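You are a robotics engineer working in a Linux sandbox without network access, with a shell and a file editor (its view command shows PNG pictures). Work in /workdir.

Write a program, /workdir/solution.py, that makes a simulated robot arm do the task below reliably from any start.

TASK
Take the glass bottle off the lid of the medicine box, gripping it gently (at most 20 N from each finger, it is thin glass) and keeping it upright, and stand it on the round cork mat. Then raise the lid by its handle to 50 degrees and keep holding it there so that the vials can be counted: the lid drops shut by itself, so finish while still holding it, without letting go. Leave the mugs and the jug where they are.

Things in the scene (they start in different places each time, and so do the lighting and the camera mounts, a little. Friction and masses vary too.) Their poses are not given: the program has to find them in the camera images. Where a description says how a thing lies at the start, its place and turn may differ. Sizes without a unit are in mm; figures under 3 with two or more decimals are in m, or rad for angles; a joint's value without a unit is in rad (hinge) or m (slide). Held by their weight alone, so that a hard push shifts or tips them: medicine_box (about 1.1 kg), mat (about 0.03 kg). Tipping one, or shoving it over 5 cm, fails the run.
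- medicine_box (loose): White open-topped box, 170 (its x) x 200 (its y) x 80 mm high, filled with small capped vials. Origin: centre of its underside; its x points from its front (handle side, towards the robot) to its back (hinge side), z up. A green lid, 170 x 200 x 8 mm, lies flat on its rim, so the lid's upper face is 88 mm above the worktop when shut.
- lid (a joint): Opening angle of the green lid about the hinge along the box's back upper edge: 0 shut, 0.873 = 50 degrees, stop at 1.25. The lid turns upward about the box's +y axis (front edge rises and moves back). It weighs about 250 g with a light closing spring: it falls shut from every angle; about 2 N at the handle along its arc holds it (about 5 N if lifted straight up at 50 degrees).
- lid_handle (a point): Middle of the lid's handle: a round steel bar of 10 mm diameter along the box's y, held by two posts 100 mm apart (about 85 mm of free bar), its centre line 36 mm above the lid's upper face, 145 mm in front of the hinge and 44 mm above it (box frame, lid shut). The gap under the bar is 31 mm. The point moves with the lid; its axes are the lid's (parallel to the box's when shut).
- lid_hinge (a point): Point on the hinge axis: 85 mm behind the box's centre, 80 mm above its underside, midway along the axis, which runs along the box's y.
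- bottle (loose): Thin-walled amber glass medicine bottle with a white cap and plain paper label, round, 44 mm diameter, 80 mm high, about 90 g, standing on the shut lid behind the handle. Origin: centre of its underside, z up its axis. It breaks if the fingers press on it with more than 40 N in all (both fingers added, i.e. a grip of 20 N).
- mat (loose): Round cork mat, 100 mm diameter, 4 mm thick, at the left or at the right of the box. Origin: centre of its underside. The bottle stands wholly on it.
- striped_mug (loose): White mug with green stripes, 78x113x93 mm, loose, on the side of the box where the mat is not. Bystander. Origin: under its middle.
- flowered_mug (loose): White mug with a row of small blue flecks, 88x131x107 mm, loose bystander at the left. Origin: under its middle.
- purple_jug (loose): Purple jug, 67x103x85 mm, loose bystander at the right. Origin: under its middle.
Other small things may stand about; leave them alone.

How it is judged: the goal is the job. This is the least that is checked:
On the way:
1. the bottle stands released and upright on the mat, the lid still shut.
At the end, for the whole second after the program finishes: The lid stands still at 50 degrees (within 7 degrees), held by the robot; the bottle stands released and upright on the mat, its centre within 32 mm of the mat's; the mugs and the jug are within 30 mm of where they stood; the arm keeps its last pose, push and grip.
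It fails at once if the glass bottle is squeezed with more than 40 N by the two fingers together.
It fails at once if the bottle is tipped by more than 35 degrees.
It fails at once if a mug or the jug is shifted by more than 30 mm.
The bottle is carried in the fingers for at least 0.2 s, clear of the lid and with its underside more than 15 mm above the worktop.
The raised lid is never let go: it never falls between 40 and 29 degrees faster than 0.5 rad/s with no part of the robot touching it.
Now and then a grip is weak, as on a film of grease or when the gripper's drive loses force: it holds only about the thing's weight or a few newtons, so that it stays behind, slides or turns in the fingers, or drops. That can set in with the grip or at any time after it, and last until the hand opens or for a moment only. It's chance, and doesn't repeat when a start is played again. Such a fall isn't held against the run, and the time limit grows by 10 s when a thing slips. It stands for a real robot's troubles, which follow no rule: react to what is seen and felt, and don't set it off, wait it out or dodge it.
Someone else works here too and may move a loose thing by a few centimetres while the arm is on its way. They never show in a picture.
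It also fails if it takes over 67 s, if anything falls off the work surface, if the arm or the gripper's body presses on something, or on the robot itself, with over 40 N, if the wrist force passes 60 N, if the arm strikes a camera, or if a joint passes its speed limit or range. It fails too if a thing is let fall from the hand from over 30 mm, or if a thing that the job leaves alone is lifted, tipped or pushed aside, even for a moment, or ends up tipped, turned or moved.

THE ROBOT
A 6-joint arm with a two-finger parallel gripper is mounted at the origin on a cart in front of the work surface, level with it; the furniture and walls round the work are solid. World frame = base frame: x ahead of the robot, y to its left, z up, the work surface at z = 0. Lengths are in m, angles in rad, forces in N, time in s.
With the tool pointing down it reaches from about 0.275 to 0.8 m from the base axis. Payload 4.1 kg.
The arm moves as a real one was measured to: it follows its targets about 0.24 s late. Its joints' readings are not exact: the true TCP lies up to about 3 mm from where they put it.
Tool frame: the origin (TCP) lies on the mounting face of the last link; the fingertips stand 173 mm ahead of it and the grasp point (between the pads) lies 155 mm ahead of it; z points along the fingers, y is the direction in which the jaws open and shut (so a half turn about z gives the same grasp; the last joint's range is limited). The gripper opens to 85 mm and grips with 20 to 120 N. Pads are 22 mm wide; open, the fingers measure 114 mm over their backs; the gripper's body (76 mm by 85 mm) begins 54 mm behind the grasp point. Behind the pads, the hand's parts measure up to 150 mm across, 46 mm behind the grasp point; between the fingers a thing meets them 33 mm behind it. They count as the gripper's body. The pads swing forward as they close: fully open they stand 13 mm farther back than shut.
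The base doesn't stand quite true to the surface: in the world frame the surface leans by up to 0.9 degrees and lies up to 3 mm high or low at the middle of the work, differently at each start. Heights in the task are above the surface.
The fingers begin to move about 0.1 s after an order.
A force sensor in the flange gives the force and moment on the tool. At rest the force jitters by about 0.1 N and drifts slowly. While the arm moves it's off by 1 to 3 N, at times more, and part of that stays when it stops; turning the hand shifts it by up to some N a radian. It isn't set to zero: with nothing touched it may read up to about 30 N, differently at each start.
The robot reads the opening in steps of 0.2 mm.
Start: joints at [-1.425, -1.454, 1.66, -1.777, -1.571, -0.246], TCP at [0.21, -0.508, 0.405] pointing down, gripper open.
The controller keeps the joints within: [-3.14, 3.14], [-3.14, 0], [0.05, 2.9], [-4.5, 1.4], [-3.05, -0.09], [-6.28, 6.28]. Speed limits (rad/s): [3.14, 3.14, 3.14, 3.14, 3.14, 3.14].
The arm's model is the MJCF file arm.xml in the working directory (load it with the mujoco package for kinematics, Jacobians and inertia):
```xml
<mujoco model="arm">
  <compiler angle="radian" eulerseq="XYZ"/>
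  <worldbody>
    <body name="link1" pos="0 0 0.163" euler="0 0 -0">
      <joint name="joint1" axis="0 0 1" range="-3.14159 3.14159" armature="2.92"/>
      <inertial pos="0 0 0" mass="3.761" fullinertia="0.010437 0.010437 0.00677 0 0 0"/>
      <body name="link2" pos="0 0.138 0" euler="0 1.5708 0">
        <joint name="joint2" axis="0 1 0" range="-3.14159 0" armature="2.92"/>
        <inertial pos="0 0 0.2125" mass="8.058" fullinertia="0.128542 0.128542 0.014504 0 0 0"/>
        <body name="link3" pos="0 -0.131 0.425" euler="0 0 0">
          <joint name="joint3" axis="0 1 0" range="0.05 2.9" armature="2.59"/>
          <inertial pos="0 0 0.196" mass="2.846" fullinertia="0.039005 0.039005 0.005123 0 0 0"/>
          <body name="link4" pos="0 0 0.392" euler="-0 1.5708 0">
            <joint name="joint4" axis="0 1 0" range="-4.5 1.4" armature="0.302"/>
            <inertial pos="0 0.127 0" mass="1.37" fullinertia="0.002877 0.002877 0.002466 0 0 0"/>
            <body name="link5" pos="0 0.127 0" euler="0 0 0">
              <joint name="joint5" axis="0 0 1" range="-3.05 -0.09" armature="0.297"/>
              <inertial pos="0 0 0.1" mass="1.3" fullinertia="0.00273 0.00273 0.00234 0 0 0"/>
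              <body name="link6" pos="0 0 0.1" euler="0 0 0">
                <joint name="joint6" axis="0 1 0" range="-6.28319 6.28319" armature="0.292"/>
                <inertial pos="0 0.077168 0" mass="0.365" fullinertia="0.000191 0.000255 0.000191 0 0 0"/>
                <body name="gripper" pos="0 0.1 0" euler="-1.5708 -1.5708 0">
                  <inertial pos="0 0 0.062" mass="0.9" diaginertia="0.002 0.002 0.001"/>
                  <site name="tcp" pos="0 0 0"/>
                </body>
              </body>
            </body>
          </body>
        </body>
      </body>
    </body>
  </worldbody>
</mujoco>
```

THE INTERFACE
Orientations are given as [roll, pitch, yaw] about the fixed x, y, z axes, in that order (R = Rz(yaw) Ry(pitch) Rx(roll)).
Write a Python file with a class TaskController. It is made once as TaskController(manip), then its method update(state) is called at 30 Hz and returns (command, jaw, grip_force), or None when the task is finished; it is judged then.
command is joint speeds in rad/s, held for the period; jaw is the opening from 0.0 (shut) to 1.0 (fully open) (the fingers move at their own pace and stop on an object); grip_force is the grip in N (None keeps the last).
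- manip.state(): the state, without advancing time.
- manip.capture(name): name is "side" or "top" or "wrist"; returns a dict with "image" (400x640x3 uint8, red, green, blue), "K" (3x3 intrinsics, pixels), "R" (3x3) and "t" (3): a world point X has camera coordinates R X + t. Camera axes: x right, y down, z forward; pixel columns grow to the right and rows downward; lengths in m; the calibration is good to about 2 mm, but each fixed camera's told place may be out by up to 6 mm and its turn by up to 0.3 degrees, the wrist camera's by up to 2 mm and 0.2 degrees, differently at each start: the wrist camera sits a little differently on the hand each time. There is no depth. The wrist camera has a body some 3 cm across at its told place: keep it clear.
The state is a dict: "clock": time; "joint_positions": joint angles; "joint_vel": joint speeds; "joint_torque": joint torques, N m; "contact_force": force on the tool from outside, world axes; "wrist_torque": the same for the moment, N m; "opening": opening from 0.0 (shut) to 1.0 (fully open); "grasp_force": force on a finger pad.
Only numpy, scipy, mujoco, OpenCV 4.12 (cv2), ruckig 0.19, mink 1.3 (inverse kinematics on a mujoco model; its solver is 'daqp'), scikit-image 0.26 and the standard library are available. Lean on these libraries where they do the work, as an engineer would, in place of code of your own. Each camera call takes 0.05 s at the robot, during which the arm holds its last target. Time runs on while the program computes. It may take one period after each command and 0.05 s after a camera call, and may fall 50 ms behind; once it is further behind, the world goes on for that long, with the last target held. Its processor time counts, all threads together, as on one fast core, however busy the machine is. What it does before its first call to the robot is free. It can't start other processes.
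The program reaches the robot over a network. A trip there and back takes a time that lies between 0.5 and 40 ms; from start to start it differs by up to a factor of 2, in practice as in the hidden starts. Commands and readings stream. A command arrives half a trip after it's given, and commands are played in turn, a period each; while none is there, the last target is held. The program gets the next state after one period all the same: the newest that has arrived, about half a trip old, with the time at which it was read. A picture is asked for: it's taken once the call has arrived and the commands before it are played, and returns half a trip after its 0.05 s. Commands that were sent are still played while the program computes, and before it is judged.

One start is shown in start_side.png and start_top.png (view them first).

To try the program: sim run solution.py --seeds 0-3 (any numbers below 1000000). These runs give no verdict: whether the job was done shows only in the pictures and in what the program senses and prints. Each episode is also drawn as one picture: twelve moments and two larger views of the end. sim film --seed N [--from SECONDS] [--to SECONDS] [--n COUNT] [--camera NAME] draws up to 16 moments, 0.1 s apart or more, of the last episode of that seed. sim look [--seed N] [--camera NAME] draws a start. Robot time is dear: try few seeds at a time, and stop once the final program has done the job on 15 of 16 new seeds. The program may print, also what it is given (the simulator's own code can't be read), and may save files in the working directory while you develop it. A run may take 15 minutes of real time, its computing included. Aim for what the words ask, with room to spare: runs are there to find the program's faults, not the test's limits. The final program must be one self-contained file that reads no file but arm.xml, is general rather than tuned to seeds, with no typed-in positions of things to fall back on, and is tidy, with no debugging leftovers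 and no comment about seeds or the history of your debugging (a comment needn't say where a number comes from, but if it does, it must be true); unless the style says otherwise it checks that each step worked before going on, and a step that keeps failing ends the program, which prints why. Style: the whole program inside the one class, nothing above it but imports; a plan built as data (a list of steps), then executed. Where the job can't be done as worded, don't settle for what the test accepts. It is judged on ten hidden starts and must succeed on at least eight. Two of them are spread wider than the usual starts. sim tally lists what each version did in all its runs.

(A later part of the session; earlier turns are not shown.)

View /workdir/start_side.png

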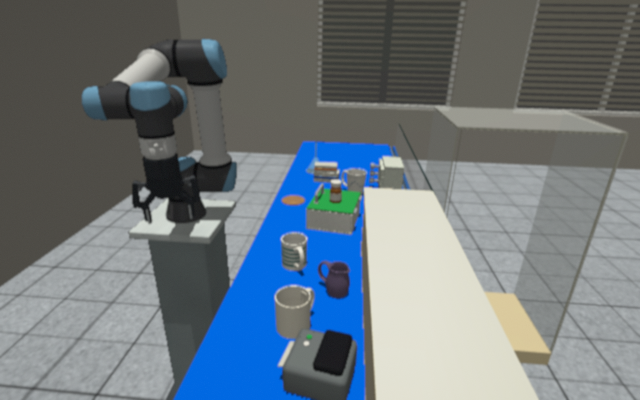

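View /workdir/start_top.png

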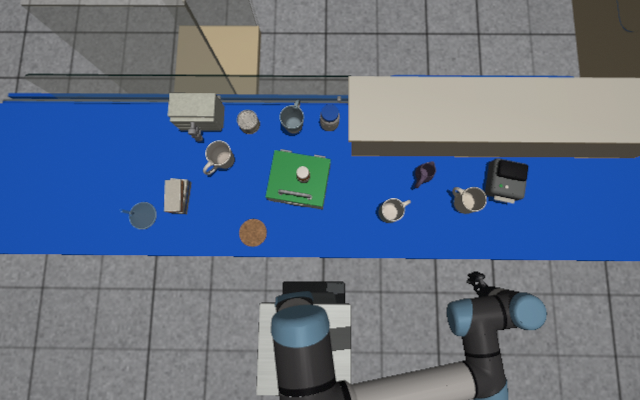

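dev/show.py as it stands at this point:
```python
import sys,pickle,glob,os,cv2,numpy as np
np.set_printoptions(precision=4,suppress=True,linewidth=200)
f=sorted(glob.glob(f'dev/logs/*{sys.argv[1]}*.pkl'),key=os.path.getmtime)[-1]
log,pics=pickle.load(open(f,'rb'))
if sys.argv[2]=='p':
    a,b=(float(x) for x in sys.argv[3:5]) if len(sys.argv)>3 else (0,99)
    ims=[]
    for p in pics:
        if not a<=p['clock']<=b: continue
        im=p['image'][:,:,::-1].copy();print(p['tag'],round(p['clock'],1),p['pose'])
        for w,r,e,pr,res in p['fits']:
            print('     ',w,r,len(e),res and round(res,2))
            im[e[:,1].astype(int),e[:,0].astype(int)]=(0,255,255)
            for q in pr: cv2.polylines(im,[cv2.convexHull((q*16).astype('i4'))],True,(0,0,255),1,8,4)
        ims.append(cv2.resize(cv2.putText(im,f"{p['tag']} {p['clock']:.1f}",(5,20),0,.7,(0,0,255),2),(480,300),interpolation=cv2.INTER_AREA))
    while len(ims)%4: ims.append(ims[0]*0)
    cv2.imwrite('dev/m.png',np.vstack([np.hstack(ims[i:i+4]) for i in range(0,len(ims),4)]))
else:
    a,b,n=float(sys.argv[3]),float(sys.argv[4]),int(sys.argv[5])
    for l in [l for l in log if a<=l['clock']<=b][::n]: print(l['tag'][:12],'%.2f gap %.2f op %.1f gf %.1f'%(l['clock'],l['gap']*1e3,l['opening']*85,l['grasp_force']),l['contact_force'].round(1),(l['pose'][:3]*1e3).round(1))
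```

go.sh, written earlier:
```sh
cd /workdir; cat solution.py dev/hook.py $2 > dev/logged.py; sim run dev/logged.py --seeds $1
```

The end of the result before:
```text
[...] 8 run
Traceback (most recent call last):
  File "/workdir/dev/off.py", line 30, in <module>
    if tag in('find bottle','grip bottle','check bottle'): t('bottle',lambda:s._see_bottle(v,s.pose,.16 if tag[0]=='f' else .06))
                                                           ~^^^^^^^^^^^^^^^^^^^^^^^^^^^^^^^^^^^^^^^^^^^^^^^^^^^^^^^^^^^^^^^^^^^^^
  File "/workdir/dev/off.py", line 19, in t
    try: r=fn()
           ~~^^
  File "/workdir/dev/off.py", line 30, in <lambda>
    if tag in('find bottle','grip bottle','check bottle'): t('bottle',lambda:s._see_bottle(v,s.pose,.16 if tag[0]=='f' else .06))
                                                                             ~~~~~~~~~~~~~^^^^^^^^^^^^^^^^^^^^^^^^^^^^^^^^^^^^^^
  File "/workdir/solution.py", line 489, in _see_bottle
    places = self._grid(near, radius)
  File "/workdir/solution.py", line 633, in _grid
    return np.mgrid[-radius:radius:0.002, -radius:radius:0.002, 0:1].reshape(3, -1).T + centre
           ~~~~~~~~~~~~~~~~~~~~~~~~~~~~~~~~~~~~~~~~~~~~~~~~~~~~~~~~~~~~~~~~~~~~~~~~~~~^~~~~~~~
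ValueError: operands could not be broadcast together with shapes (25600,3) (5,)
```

```bash
cd /workdir; sim run solution.py --seeds 108-115 | grep -v drawn; python - <<'E'
import cv2,glob,numpy as np,os
r=[]
for s in range(100,116):
    im=cv2.imread(max(glob.glob(f'pics/film_*_{s}.png'),key=os.path.getmtime))
    r.append(cv2.putText(im[760:1010,680:1160].copy(),str(s),(5,240),0,.8,(0,0,255),2))
cv2.imwrite('dev/m.png',np.vstack([np.hstack(r[i:i+4]) for i in range(0,16,4)]))
r=[]
for s in range(100,116):
    im=cv2.imread(max(glob.glob(f'pics/film_*_{s}.png'),key=os.path.getmtime))
    r.append(cv2.putText(cv2.resize(np.hstack([im[60:210,100:220],im[510:660,1000:1120]]),None,fx=2,fy=2,interpolation=cv2.INTER_CUBIC),str(s),(5,20),0,.8,(0,0,255),2))
cv2.imwrite('dev/m2.png',np.vstack([np.hstack(r[i:i+4]) for i in range(0,16,4)]))
E
```

View /workdir/dev/m.png

View /workdir/dev/m2.png

```text
seed 108: ran (52.32 s)
  peaks (forces smoothed over 0.04 s; joint_speed as a share of its limit): {'wrist_N': 12.16, 'joint_speed': 0.63}; upsets: ['mat was moved 27 mm at 12.3 s']
  printed:
    34.2 s: 'raise lid' failed: the handle slides in the fingers
    Done: bottle 0 mm from the mat's centre, gripped with at most 11.3 N; lid held at 49.3 degrees.
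seed 109: ran (35.87 s)
  peaks (forces smoothed over 0.04 s; joint_speed as a share of its limit): {'wrist_N': 9.0, 'joint_speed': 0.66}
  printed:
    Done: bottle 1 mm from the mat's centre, gripped with at most 11.1 N; lid held at 49.0 degrees.
seed 110: ran (37.41 s)
  peaks (forces smoothed over 0.04 s; joint_speed as a share of its limit): {'wrist_N': 10.04, 'joint_speed': 0.67}
  printed:
    Done: bottle 1 mm from the mat's centre, gripped with at most 11.2 N; lid held at 50.0 degrees.
seed 111: ran (36.28 s)
  peaks (forces smoothed over 0.04 s; joint_speed as a share of its limit): {'wrist_N': 12.87, 'joint_speed': 0.74}
  printed:
    Done: bottle 1 mm from the mat's centre, gripped with at most 11.3 N; lid held at 49.6 degrees.
seed 112: ran (35.74 s)
  peaks (forces smoothed over 0.04 s; joint_speed as a share of its limit): {'wrist_N': 9.8, 'joint_speed': 0.67}
  printed:
    Done: bottle 1 mm from the mat's centre, gripped with at most 11.1 N; lid held at 49.0 degrees.
seed 113: ran (35.53 s)
  peaks (forces smoothed over 0.04 s; joint_speed as a share of its limit): {'wrist_N': 8.88, 'joint_speed': 0.65}
  printed:
    Done: bottle 1 mm from the mat's centre, gripped with at most 11.0 N; lid held at 50.5 degrees.
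seed 114: ran (36.6 s)
  peaks (forces smoothed over 0.04 s; joint_speed as a share of its limit): {'wrist_N': 12.0, 'joint_speed': 0.7}
  printed:
    Done: bottle 1 mm from the mat's centre, gripped with at most 11.9 N; lid held at 48.6 degrees.
seed 115: ran (36.06 s)
  peaks (forces smoothed over 0.04 s; joint_speed as a share of its limit): {'wrist_N': 9.55, 'joint_speed': 0.66}
  printed:
    Done: bottle 1 mm from the mat's centre, gripped with at most 11.3 N; lid held at 50.7 degrees.
8 run
```

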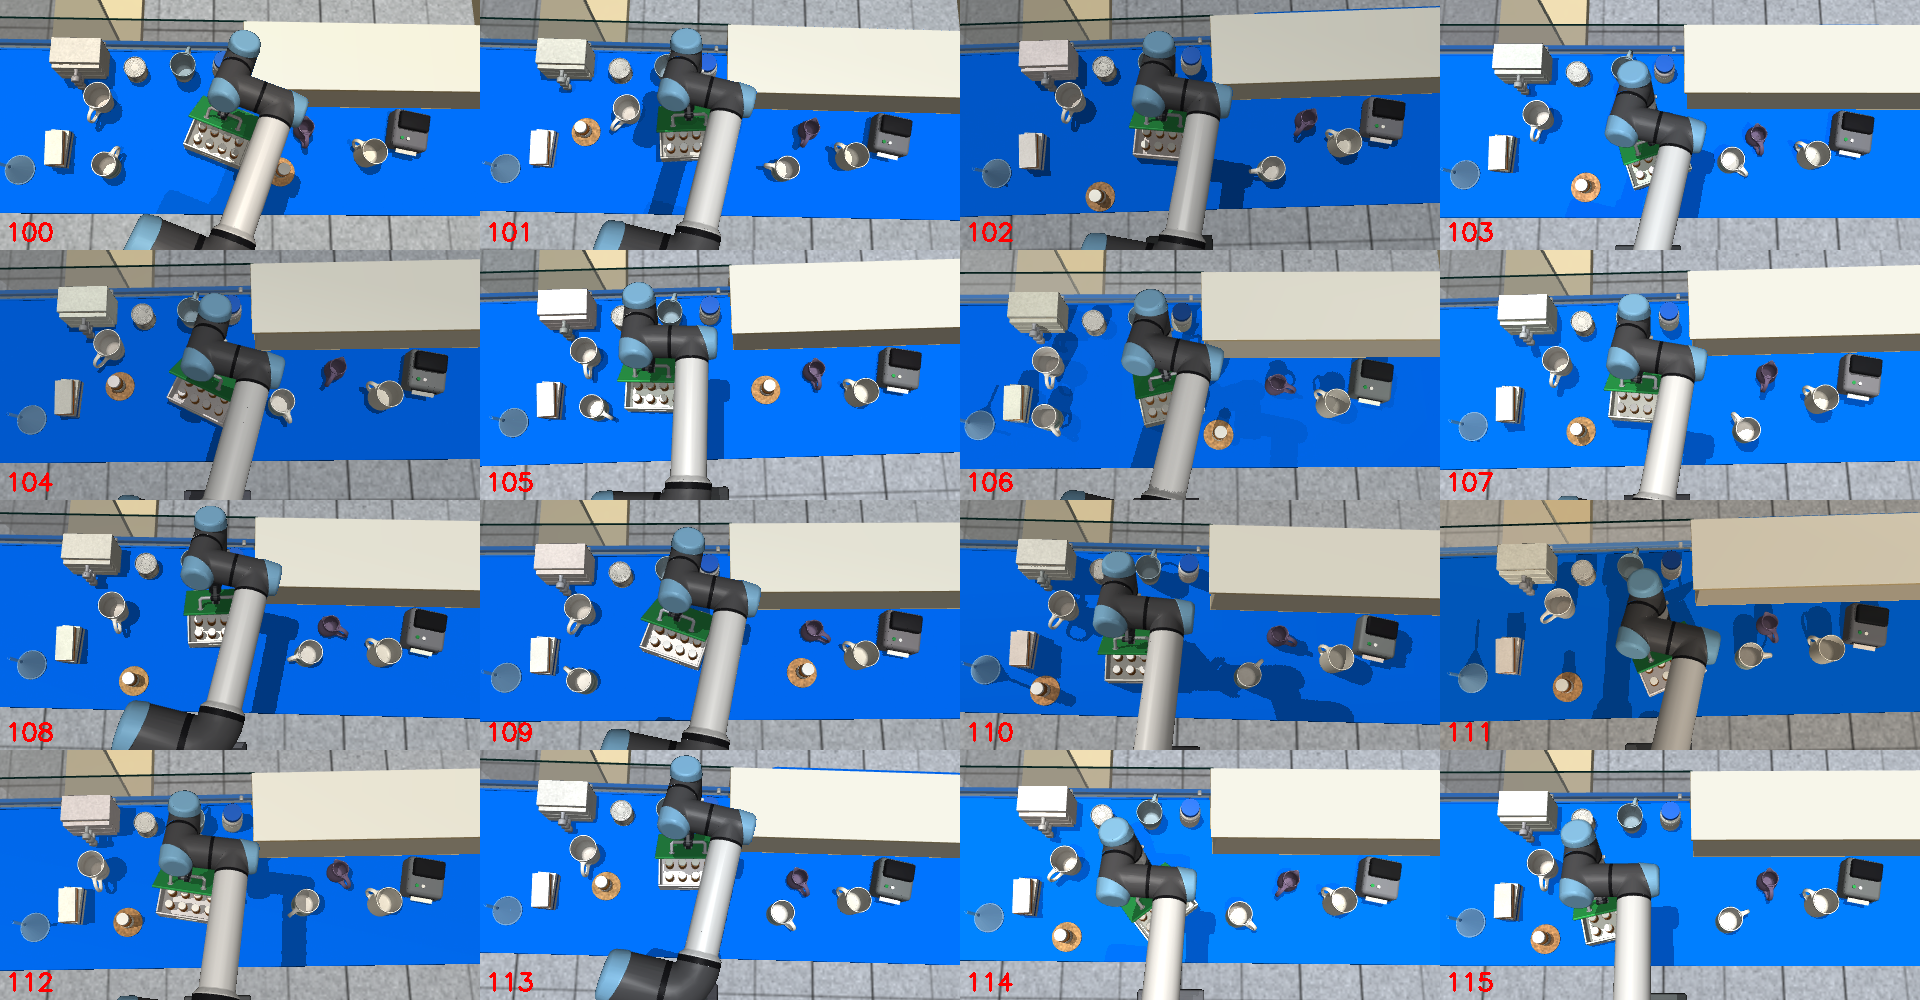

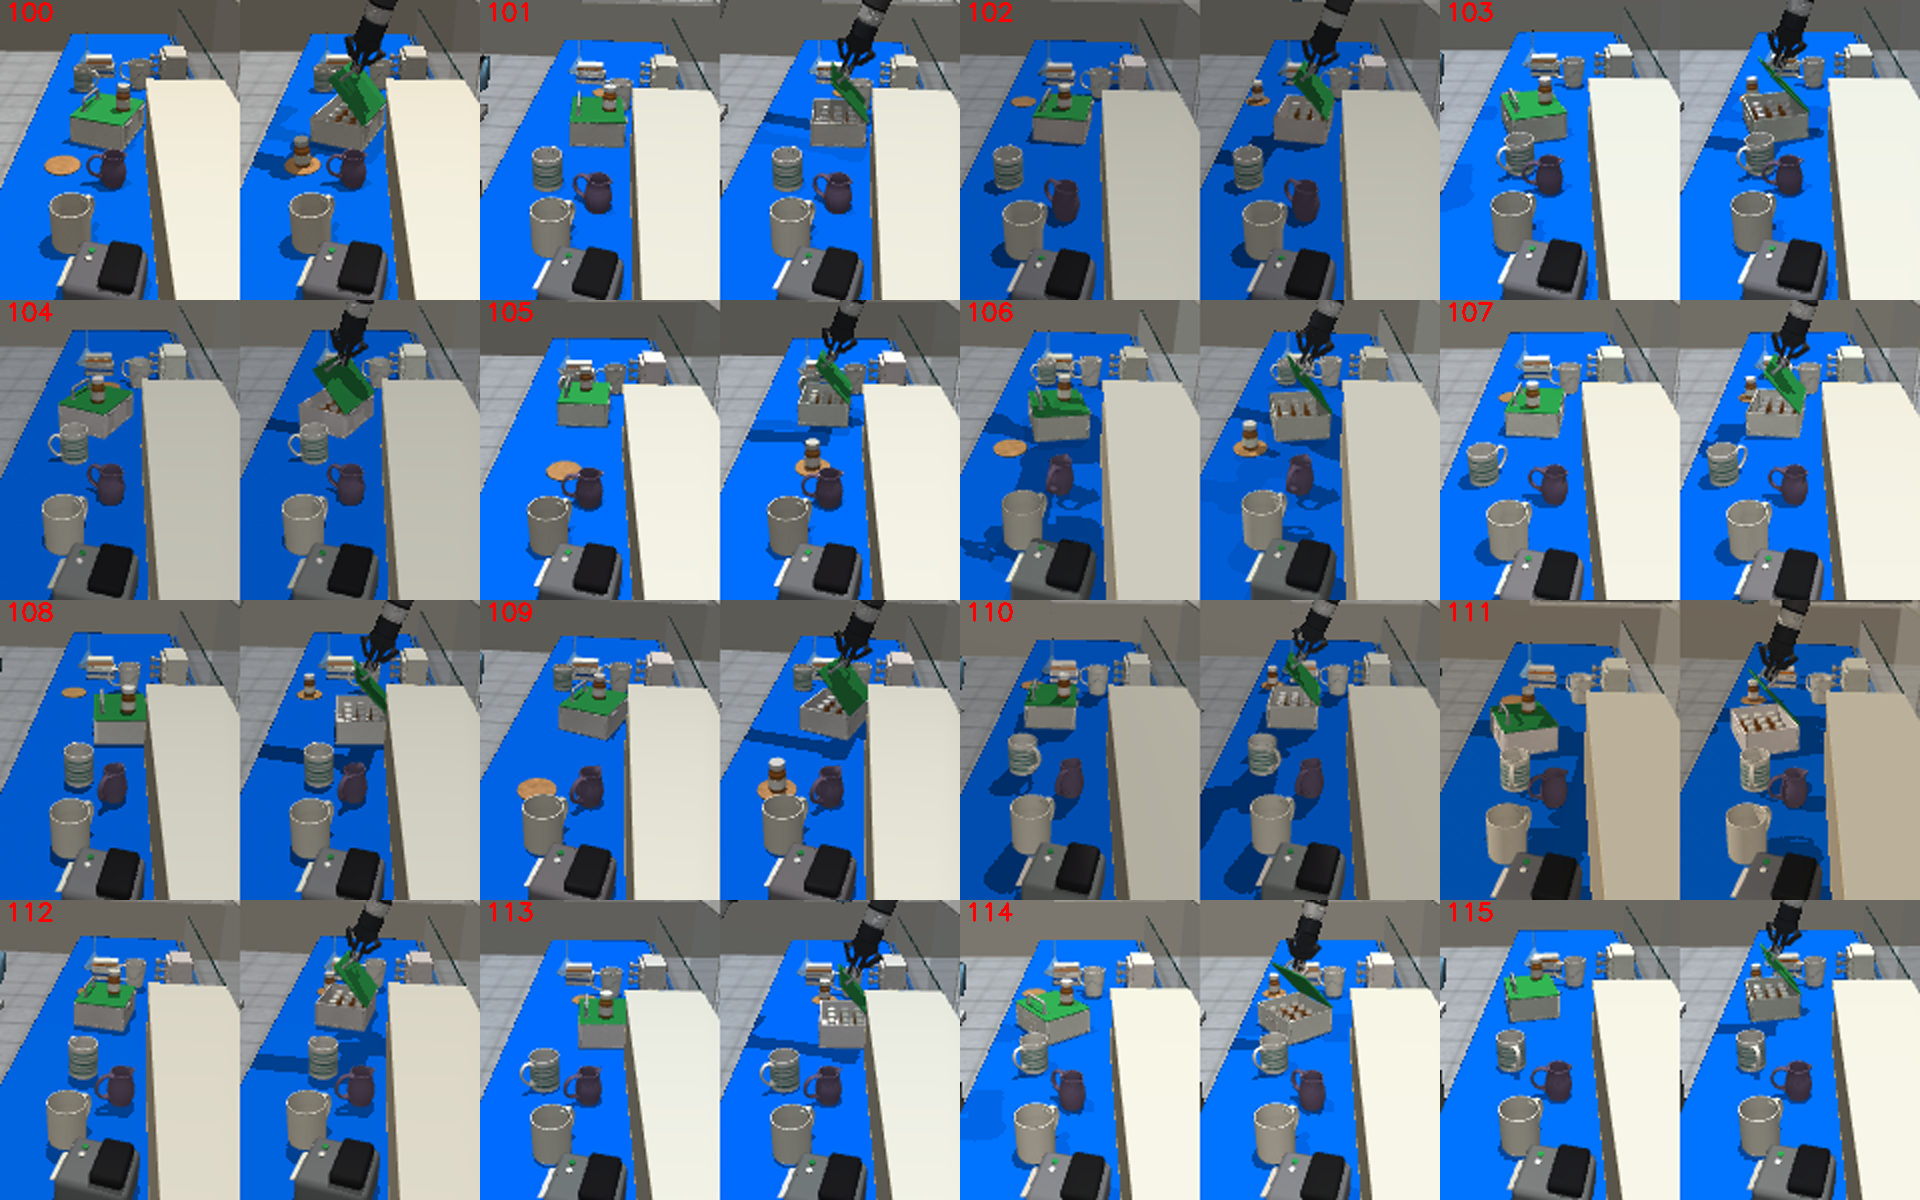

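```bash
cd /workdir; sim film --seed 108 --from 30 --to 37 --n 8 --camera wrist; sh dev/go.sh 108; f=$(ls -t dev/logs|head -1); python dev/show.py ${f%.pkl} p 18 60; python dev/show.py ${f%.pkl} l 26 35 8
```

View /workdir/dev/m.png

```text
picture: /workdir/pics/part_1_108.png
seed 108: ran (52.43 s)
  peaks (forces smoothed over 0.04 s; joint_speed as a share of its limit): {'wrist_N': 12.16, 'joint_speed': 0.63}; upsets: ['mat was moved 27 mm at 12.3 s']
  printed:
    34.2 s: 'raise lid' failed: the handle slides in the fingers
    Done: bottle 0 mm from the mat's centre, gripped with at most 11.3 N; lid held at 49.3 degrees.
    side check: lid 50.0 deg box shift [2.9 0.8]
    LOG 9445_23054 max glass grip 11.3 bias -1.6 box [ 0.609 -0.028  0.006  0.076  0.   ] mat [0.41  0.248 0.003] off [0.2 0.3 4. ]
    survey@0.0 find_bottle@0.0 grip_bottle@2.8 lift_bottle@9.1 carry_bottle@9.9 stand_bottle@13.4 check_bottle@18.4 find_handle@19.7 grip_handle@23.4 raise_lid@27.5 find_handle@34.2 grip_handle@39.6 raise_lid@43.7 check_lid@50.4
seed 108 drawn, picture: /workdir/pics/film_50_108.png
1 run
check bottle 19.7 [ 0.4109  0.2485  0.1349 -3.1416  0.    ]
      the mat [0.4104 0.2483 0.0024] 397 0.31
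      the mat [0.4102 0.2485 0.0033] 397 0.28
      the bottle [0.4104 0.2488 0.0073] 454 0.82
find handle 23.4 [ 0.5018 -0.041   0.2142 -1.496   0.5236]
      the lid [ 0.6091 -0.0283  0.005   0.0787  0.    ] 696 0.61
grip handle 25.1 [ 0.5319 -0.0344  0.1593 -1.4921  0.5236]
      the lid [ 0.6084 -0.0281  0.006   0.0784  0.    ] 829 0.47
grip handle 26.3 [ 0.5486 -0.0328  0.13   -1.4924  0.5236]
      the lid [ 0.6084 -0.028   0.006   0.0772  0.    ] 899 0.44
raise lid 29.2 [ 0.5649 -0.0314  0.1661 -1.4924  0.2618]
      the lid [ 0.6101 -0.0278  0.006   0.0756  0.2573] 753 0.36
raise lid 31.1 [ 0.5899 -0.0295  0.1966 -1.4924  0.    ]
      the lid [ 0.6105 -0.0276  0.006   0.0752  0.5184] 629 0.37
raise lid 32.6 [ 0.6106 -0.0278  0.2129 -1.4924 -0.1745]
      the lid [ 0.6109 -0.0275  0.006   0.0755  0.688 ] 634 0.37
raise lid 34.2 [ 0.6339 -0.026   0.2254 -1.4924 -0.3491]
      the lid [ 0.6106 -0.0251  0.006   0.0723  0.9903] 599 1.29
find handle 39.6 [ 0.4988 -0.0366  0.2166 -1.4924  0.5236]
      the lid [ 0.6099 -0.0281  0.0053  0.0766  0.    ] 689 0.58
grip handle 41.3 [ 0.5327 -0.0341  0.1596 -1.4942  0.5236]
      the lid [ 0.6095 -0.028   0.006   0.0764  0.    ] 831 0.47
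grip handle 42.5 [ 0.5497 -0.0326  0.13   -1.4944  0.5236]
      the lid [ 0.6095 -0.0279  0.006   0.0758  0.    ] 900 0.44
raise lid 45.5 [ 0.5659 -0.0313  0.166  -1.4944  0.2618]
      the lid [ 0.6111 -0.0277  0.006   0.0736  0.2561] 754 0.37
raise lid 47.3 [ 0.591  -0.0293  0.1966 -1.4944  0.    ]
      the lid [ 0.6115 -0.0275  0.006   0.073   0.5175] 646 0.38
raise lid 48.8 [ 0.6117 -0.0278  0.2129 -1.4944 -0.1745]
      the lid [ 0.6119 -0.0274  0.006   0.0735  0.6875] 643 0.38
raise lid 50.4 [ 0.6349 -0.026   0.2253 -1.4944 -0.3491]
      the lid [ 0.6123 -0.0271  0.006   0.0733  0.8606] 598 0.38
check lid 51.0 [ 0.6349 -0.026   0.2253 -1.4944 -0.3491]
      the lid [ 0.6124 -0.0271  0.006   0.0723  0.8599] 638 0.42
end 51.0 [ 0.6349 -0.026   0.2253 -1.4944 -0.3491]
end 51.0 [ 0.6349 -0.026   0.2253 -1.4944 -0.3491]
grip handle 26.02 gap 34.00 op 34.1 gf 0.0 [ 13.3  10.5 -16.5] [548.6 -32.8 130. ]
grip handle 26.34 gap 26.00 op 34.1 gf 0.0 [ 13.3  10.4 -16.2] [548.6 -32.8 130. ]
grip handle 26.61 gap 16.00 op 16.0 gf 0.0 [ 13.3  10.4 -16.4] [548.6 -32.8 130. ]
grip handle 26.88 gap 10.00 op 14.1 gf 0.0 [ 13.3  10.7 -16.3] [548.6 -32.8 130. ]
grip handle 27.14 gap 2.00 op 9.0 gf 20.3 [ 10.7  10.  -16.4] [548.6 -32.8 130. ]
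grip handle 27.41 gap 0.00 op 9.0 gf 20.3 [ 10.7  10.3 -16.4] [548.6 -32.8 130. ]
raise lid 27.68 gap 0.00 op 9.0 gf 20.3 [ 10.4   9.9 -16.6] [549.2 -32.7 131.8]
raise lid 27.94 gap 0.00 op 9.0 gf 20.3 [ 10.4   9.7 -17.6] [552.4 -32.4 141. ]
raise lid 28.21 gap 0.00 op 9.0 gf 20.3 [ 10.3   9.9 -18.4] [558.1 -32.  153.9]
raise lid 28.48 gap 0.00 op 9.0 gf 20.3 [ 10.5   9.9 -17.1] [563.4 -31.6 163.6]
raise lid 28.74 gap 0.00 op 9.0 gf 20.0 [ 14.8   8.6 -19.8] [564.9 -31.4 166.1]
raise lid 29.01 gap 0.00 op 9.0 gf 19.9 [ 16.    9.8 -20.6] [564.9 -31.4 166.1]
raise lid 29.33 gap 0.00 op 9.0 gf 19.9 [ 15.4   9.5 -20.7] [564.9 -31.4 166.1]
raise lid 29.60 gap 0.00 op 9.0 gf 20.0 [ 15.3   9.9 -20.2] [567.4 -31.2 169.9]
raise lid 29.87 gap 0.00 op 9.0 gf 20.2 [ 11.   10.9 -17.2] [574.6 -30.7 179.9]
raise lid 30.13 gap 0.00 op 9.0 gf 20.3 [ 10.7  10.  -17.2] [583.6 -30.  190.4]
raise lid 30.40 gap 0.00 op 9.0 gf 20.2 [ 10.8  10.3 -17.6] [589.3 -29.5 196. ]
raise lid 30.67 gap 0.00 op 9.0 gf 20.1 [ 11.4   8.9 -18.8] [589.9 -29.5 196.6]
raise lid 30.93 gap 0.00 op 9.0 gf 20.0 [ 13.2   8.1 -19.5] [589.9 -29.5 196.6]
raise lid 31.25 gap 0.00 op 9.0 gf 20.0 [ 13.3   8.4 -19.9] [590.5 -29.4 197.1]
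raise lid 31.52 gap 0.00 op 9.0 gf 20.0 [ 12.6   8.4 -19.8] [596.2 -29.  202.2]
raise lid 31.78 gap 0.00 op 9.0 gf 20.2 [ 11.5   9.1 -18. ] [605.9 -28.2 209.7]
raise lid 32.05 gap 0.00 op 9.0 gf 20.3 [ 10.4   9.4 -16.6] [610.5 -27.8 212.9]
raise lid 32.32 gap 0.00 op 9.0 gf 20.3 [ 10.6   8.8 -16.7] [610.6 -27.8 212.9]
raise lid 32.58 gap 0.00 op 9.0 gf 20.2 [ 11.2   8.9 -17.5] [610.6 -27.8 212.9]
raise lid 32.90 gap 0.00 op 9.0 gf 20.2 [ 11.5   8.2 -17.9] [612.8 -27.7 214.3]
raise lid 33.17 gap 0.00 op 9.0 gf 20.2 [ 10.7   8.3 -18.4] [622.  -26.9 219.7]
raise lid 33.43 gap 0.00 op 9.0 gf 20.3 [  9.4   9.7 -15.4] [631.5 -26.2 224.3]
raise lid 33.70 gap 0.00 op 9.0 gf 20.4 [  9.6   9.5 -14. ] [633.9 -26.  225.4]
raise lid 33.97 gap 0.00 op 9.0 gf 20.4 [  9.3   8.1 -14.7] [633.9 -26.  225.4]
find handle 34.29 gap 0.00 op 9.0 gf 20.3 [  9.8   8.  -15.6] [633.7 -26.  225.3]
find handle 34.56 gap 0.00 op 9.0 gf 20.3 [  9.6   8.2 -15.3] [628.7 -26.4 223.1]
find handle 34.83 gap 0.00 op 9.0 gf 20.3 [ 10.5   9.4 -15.6] [617.2 -27.3 217. ]
```

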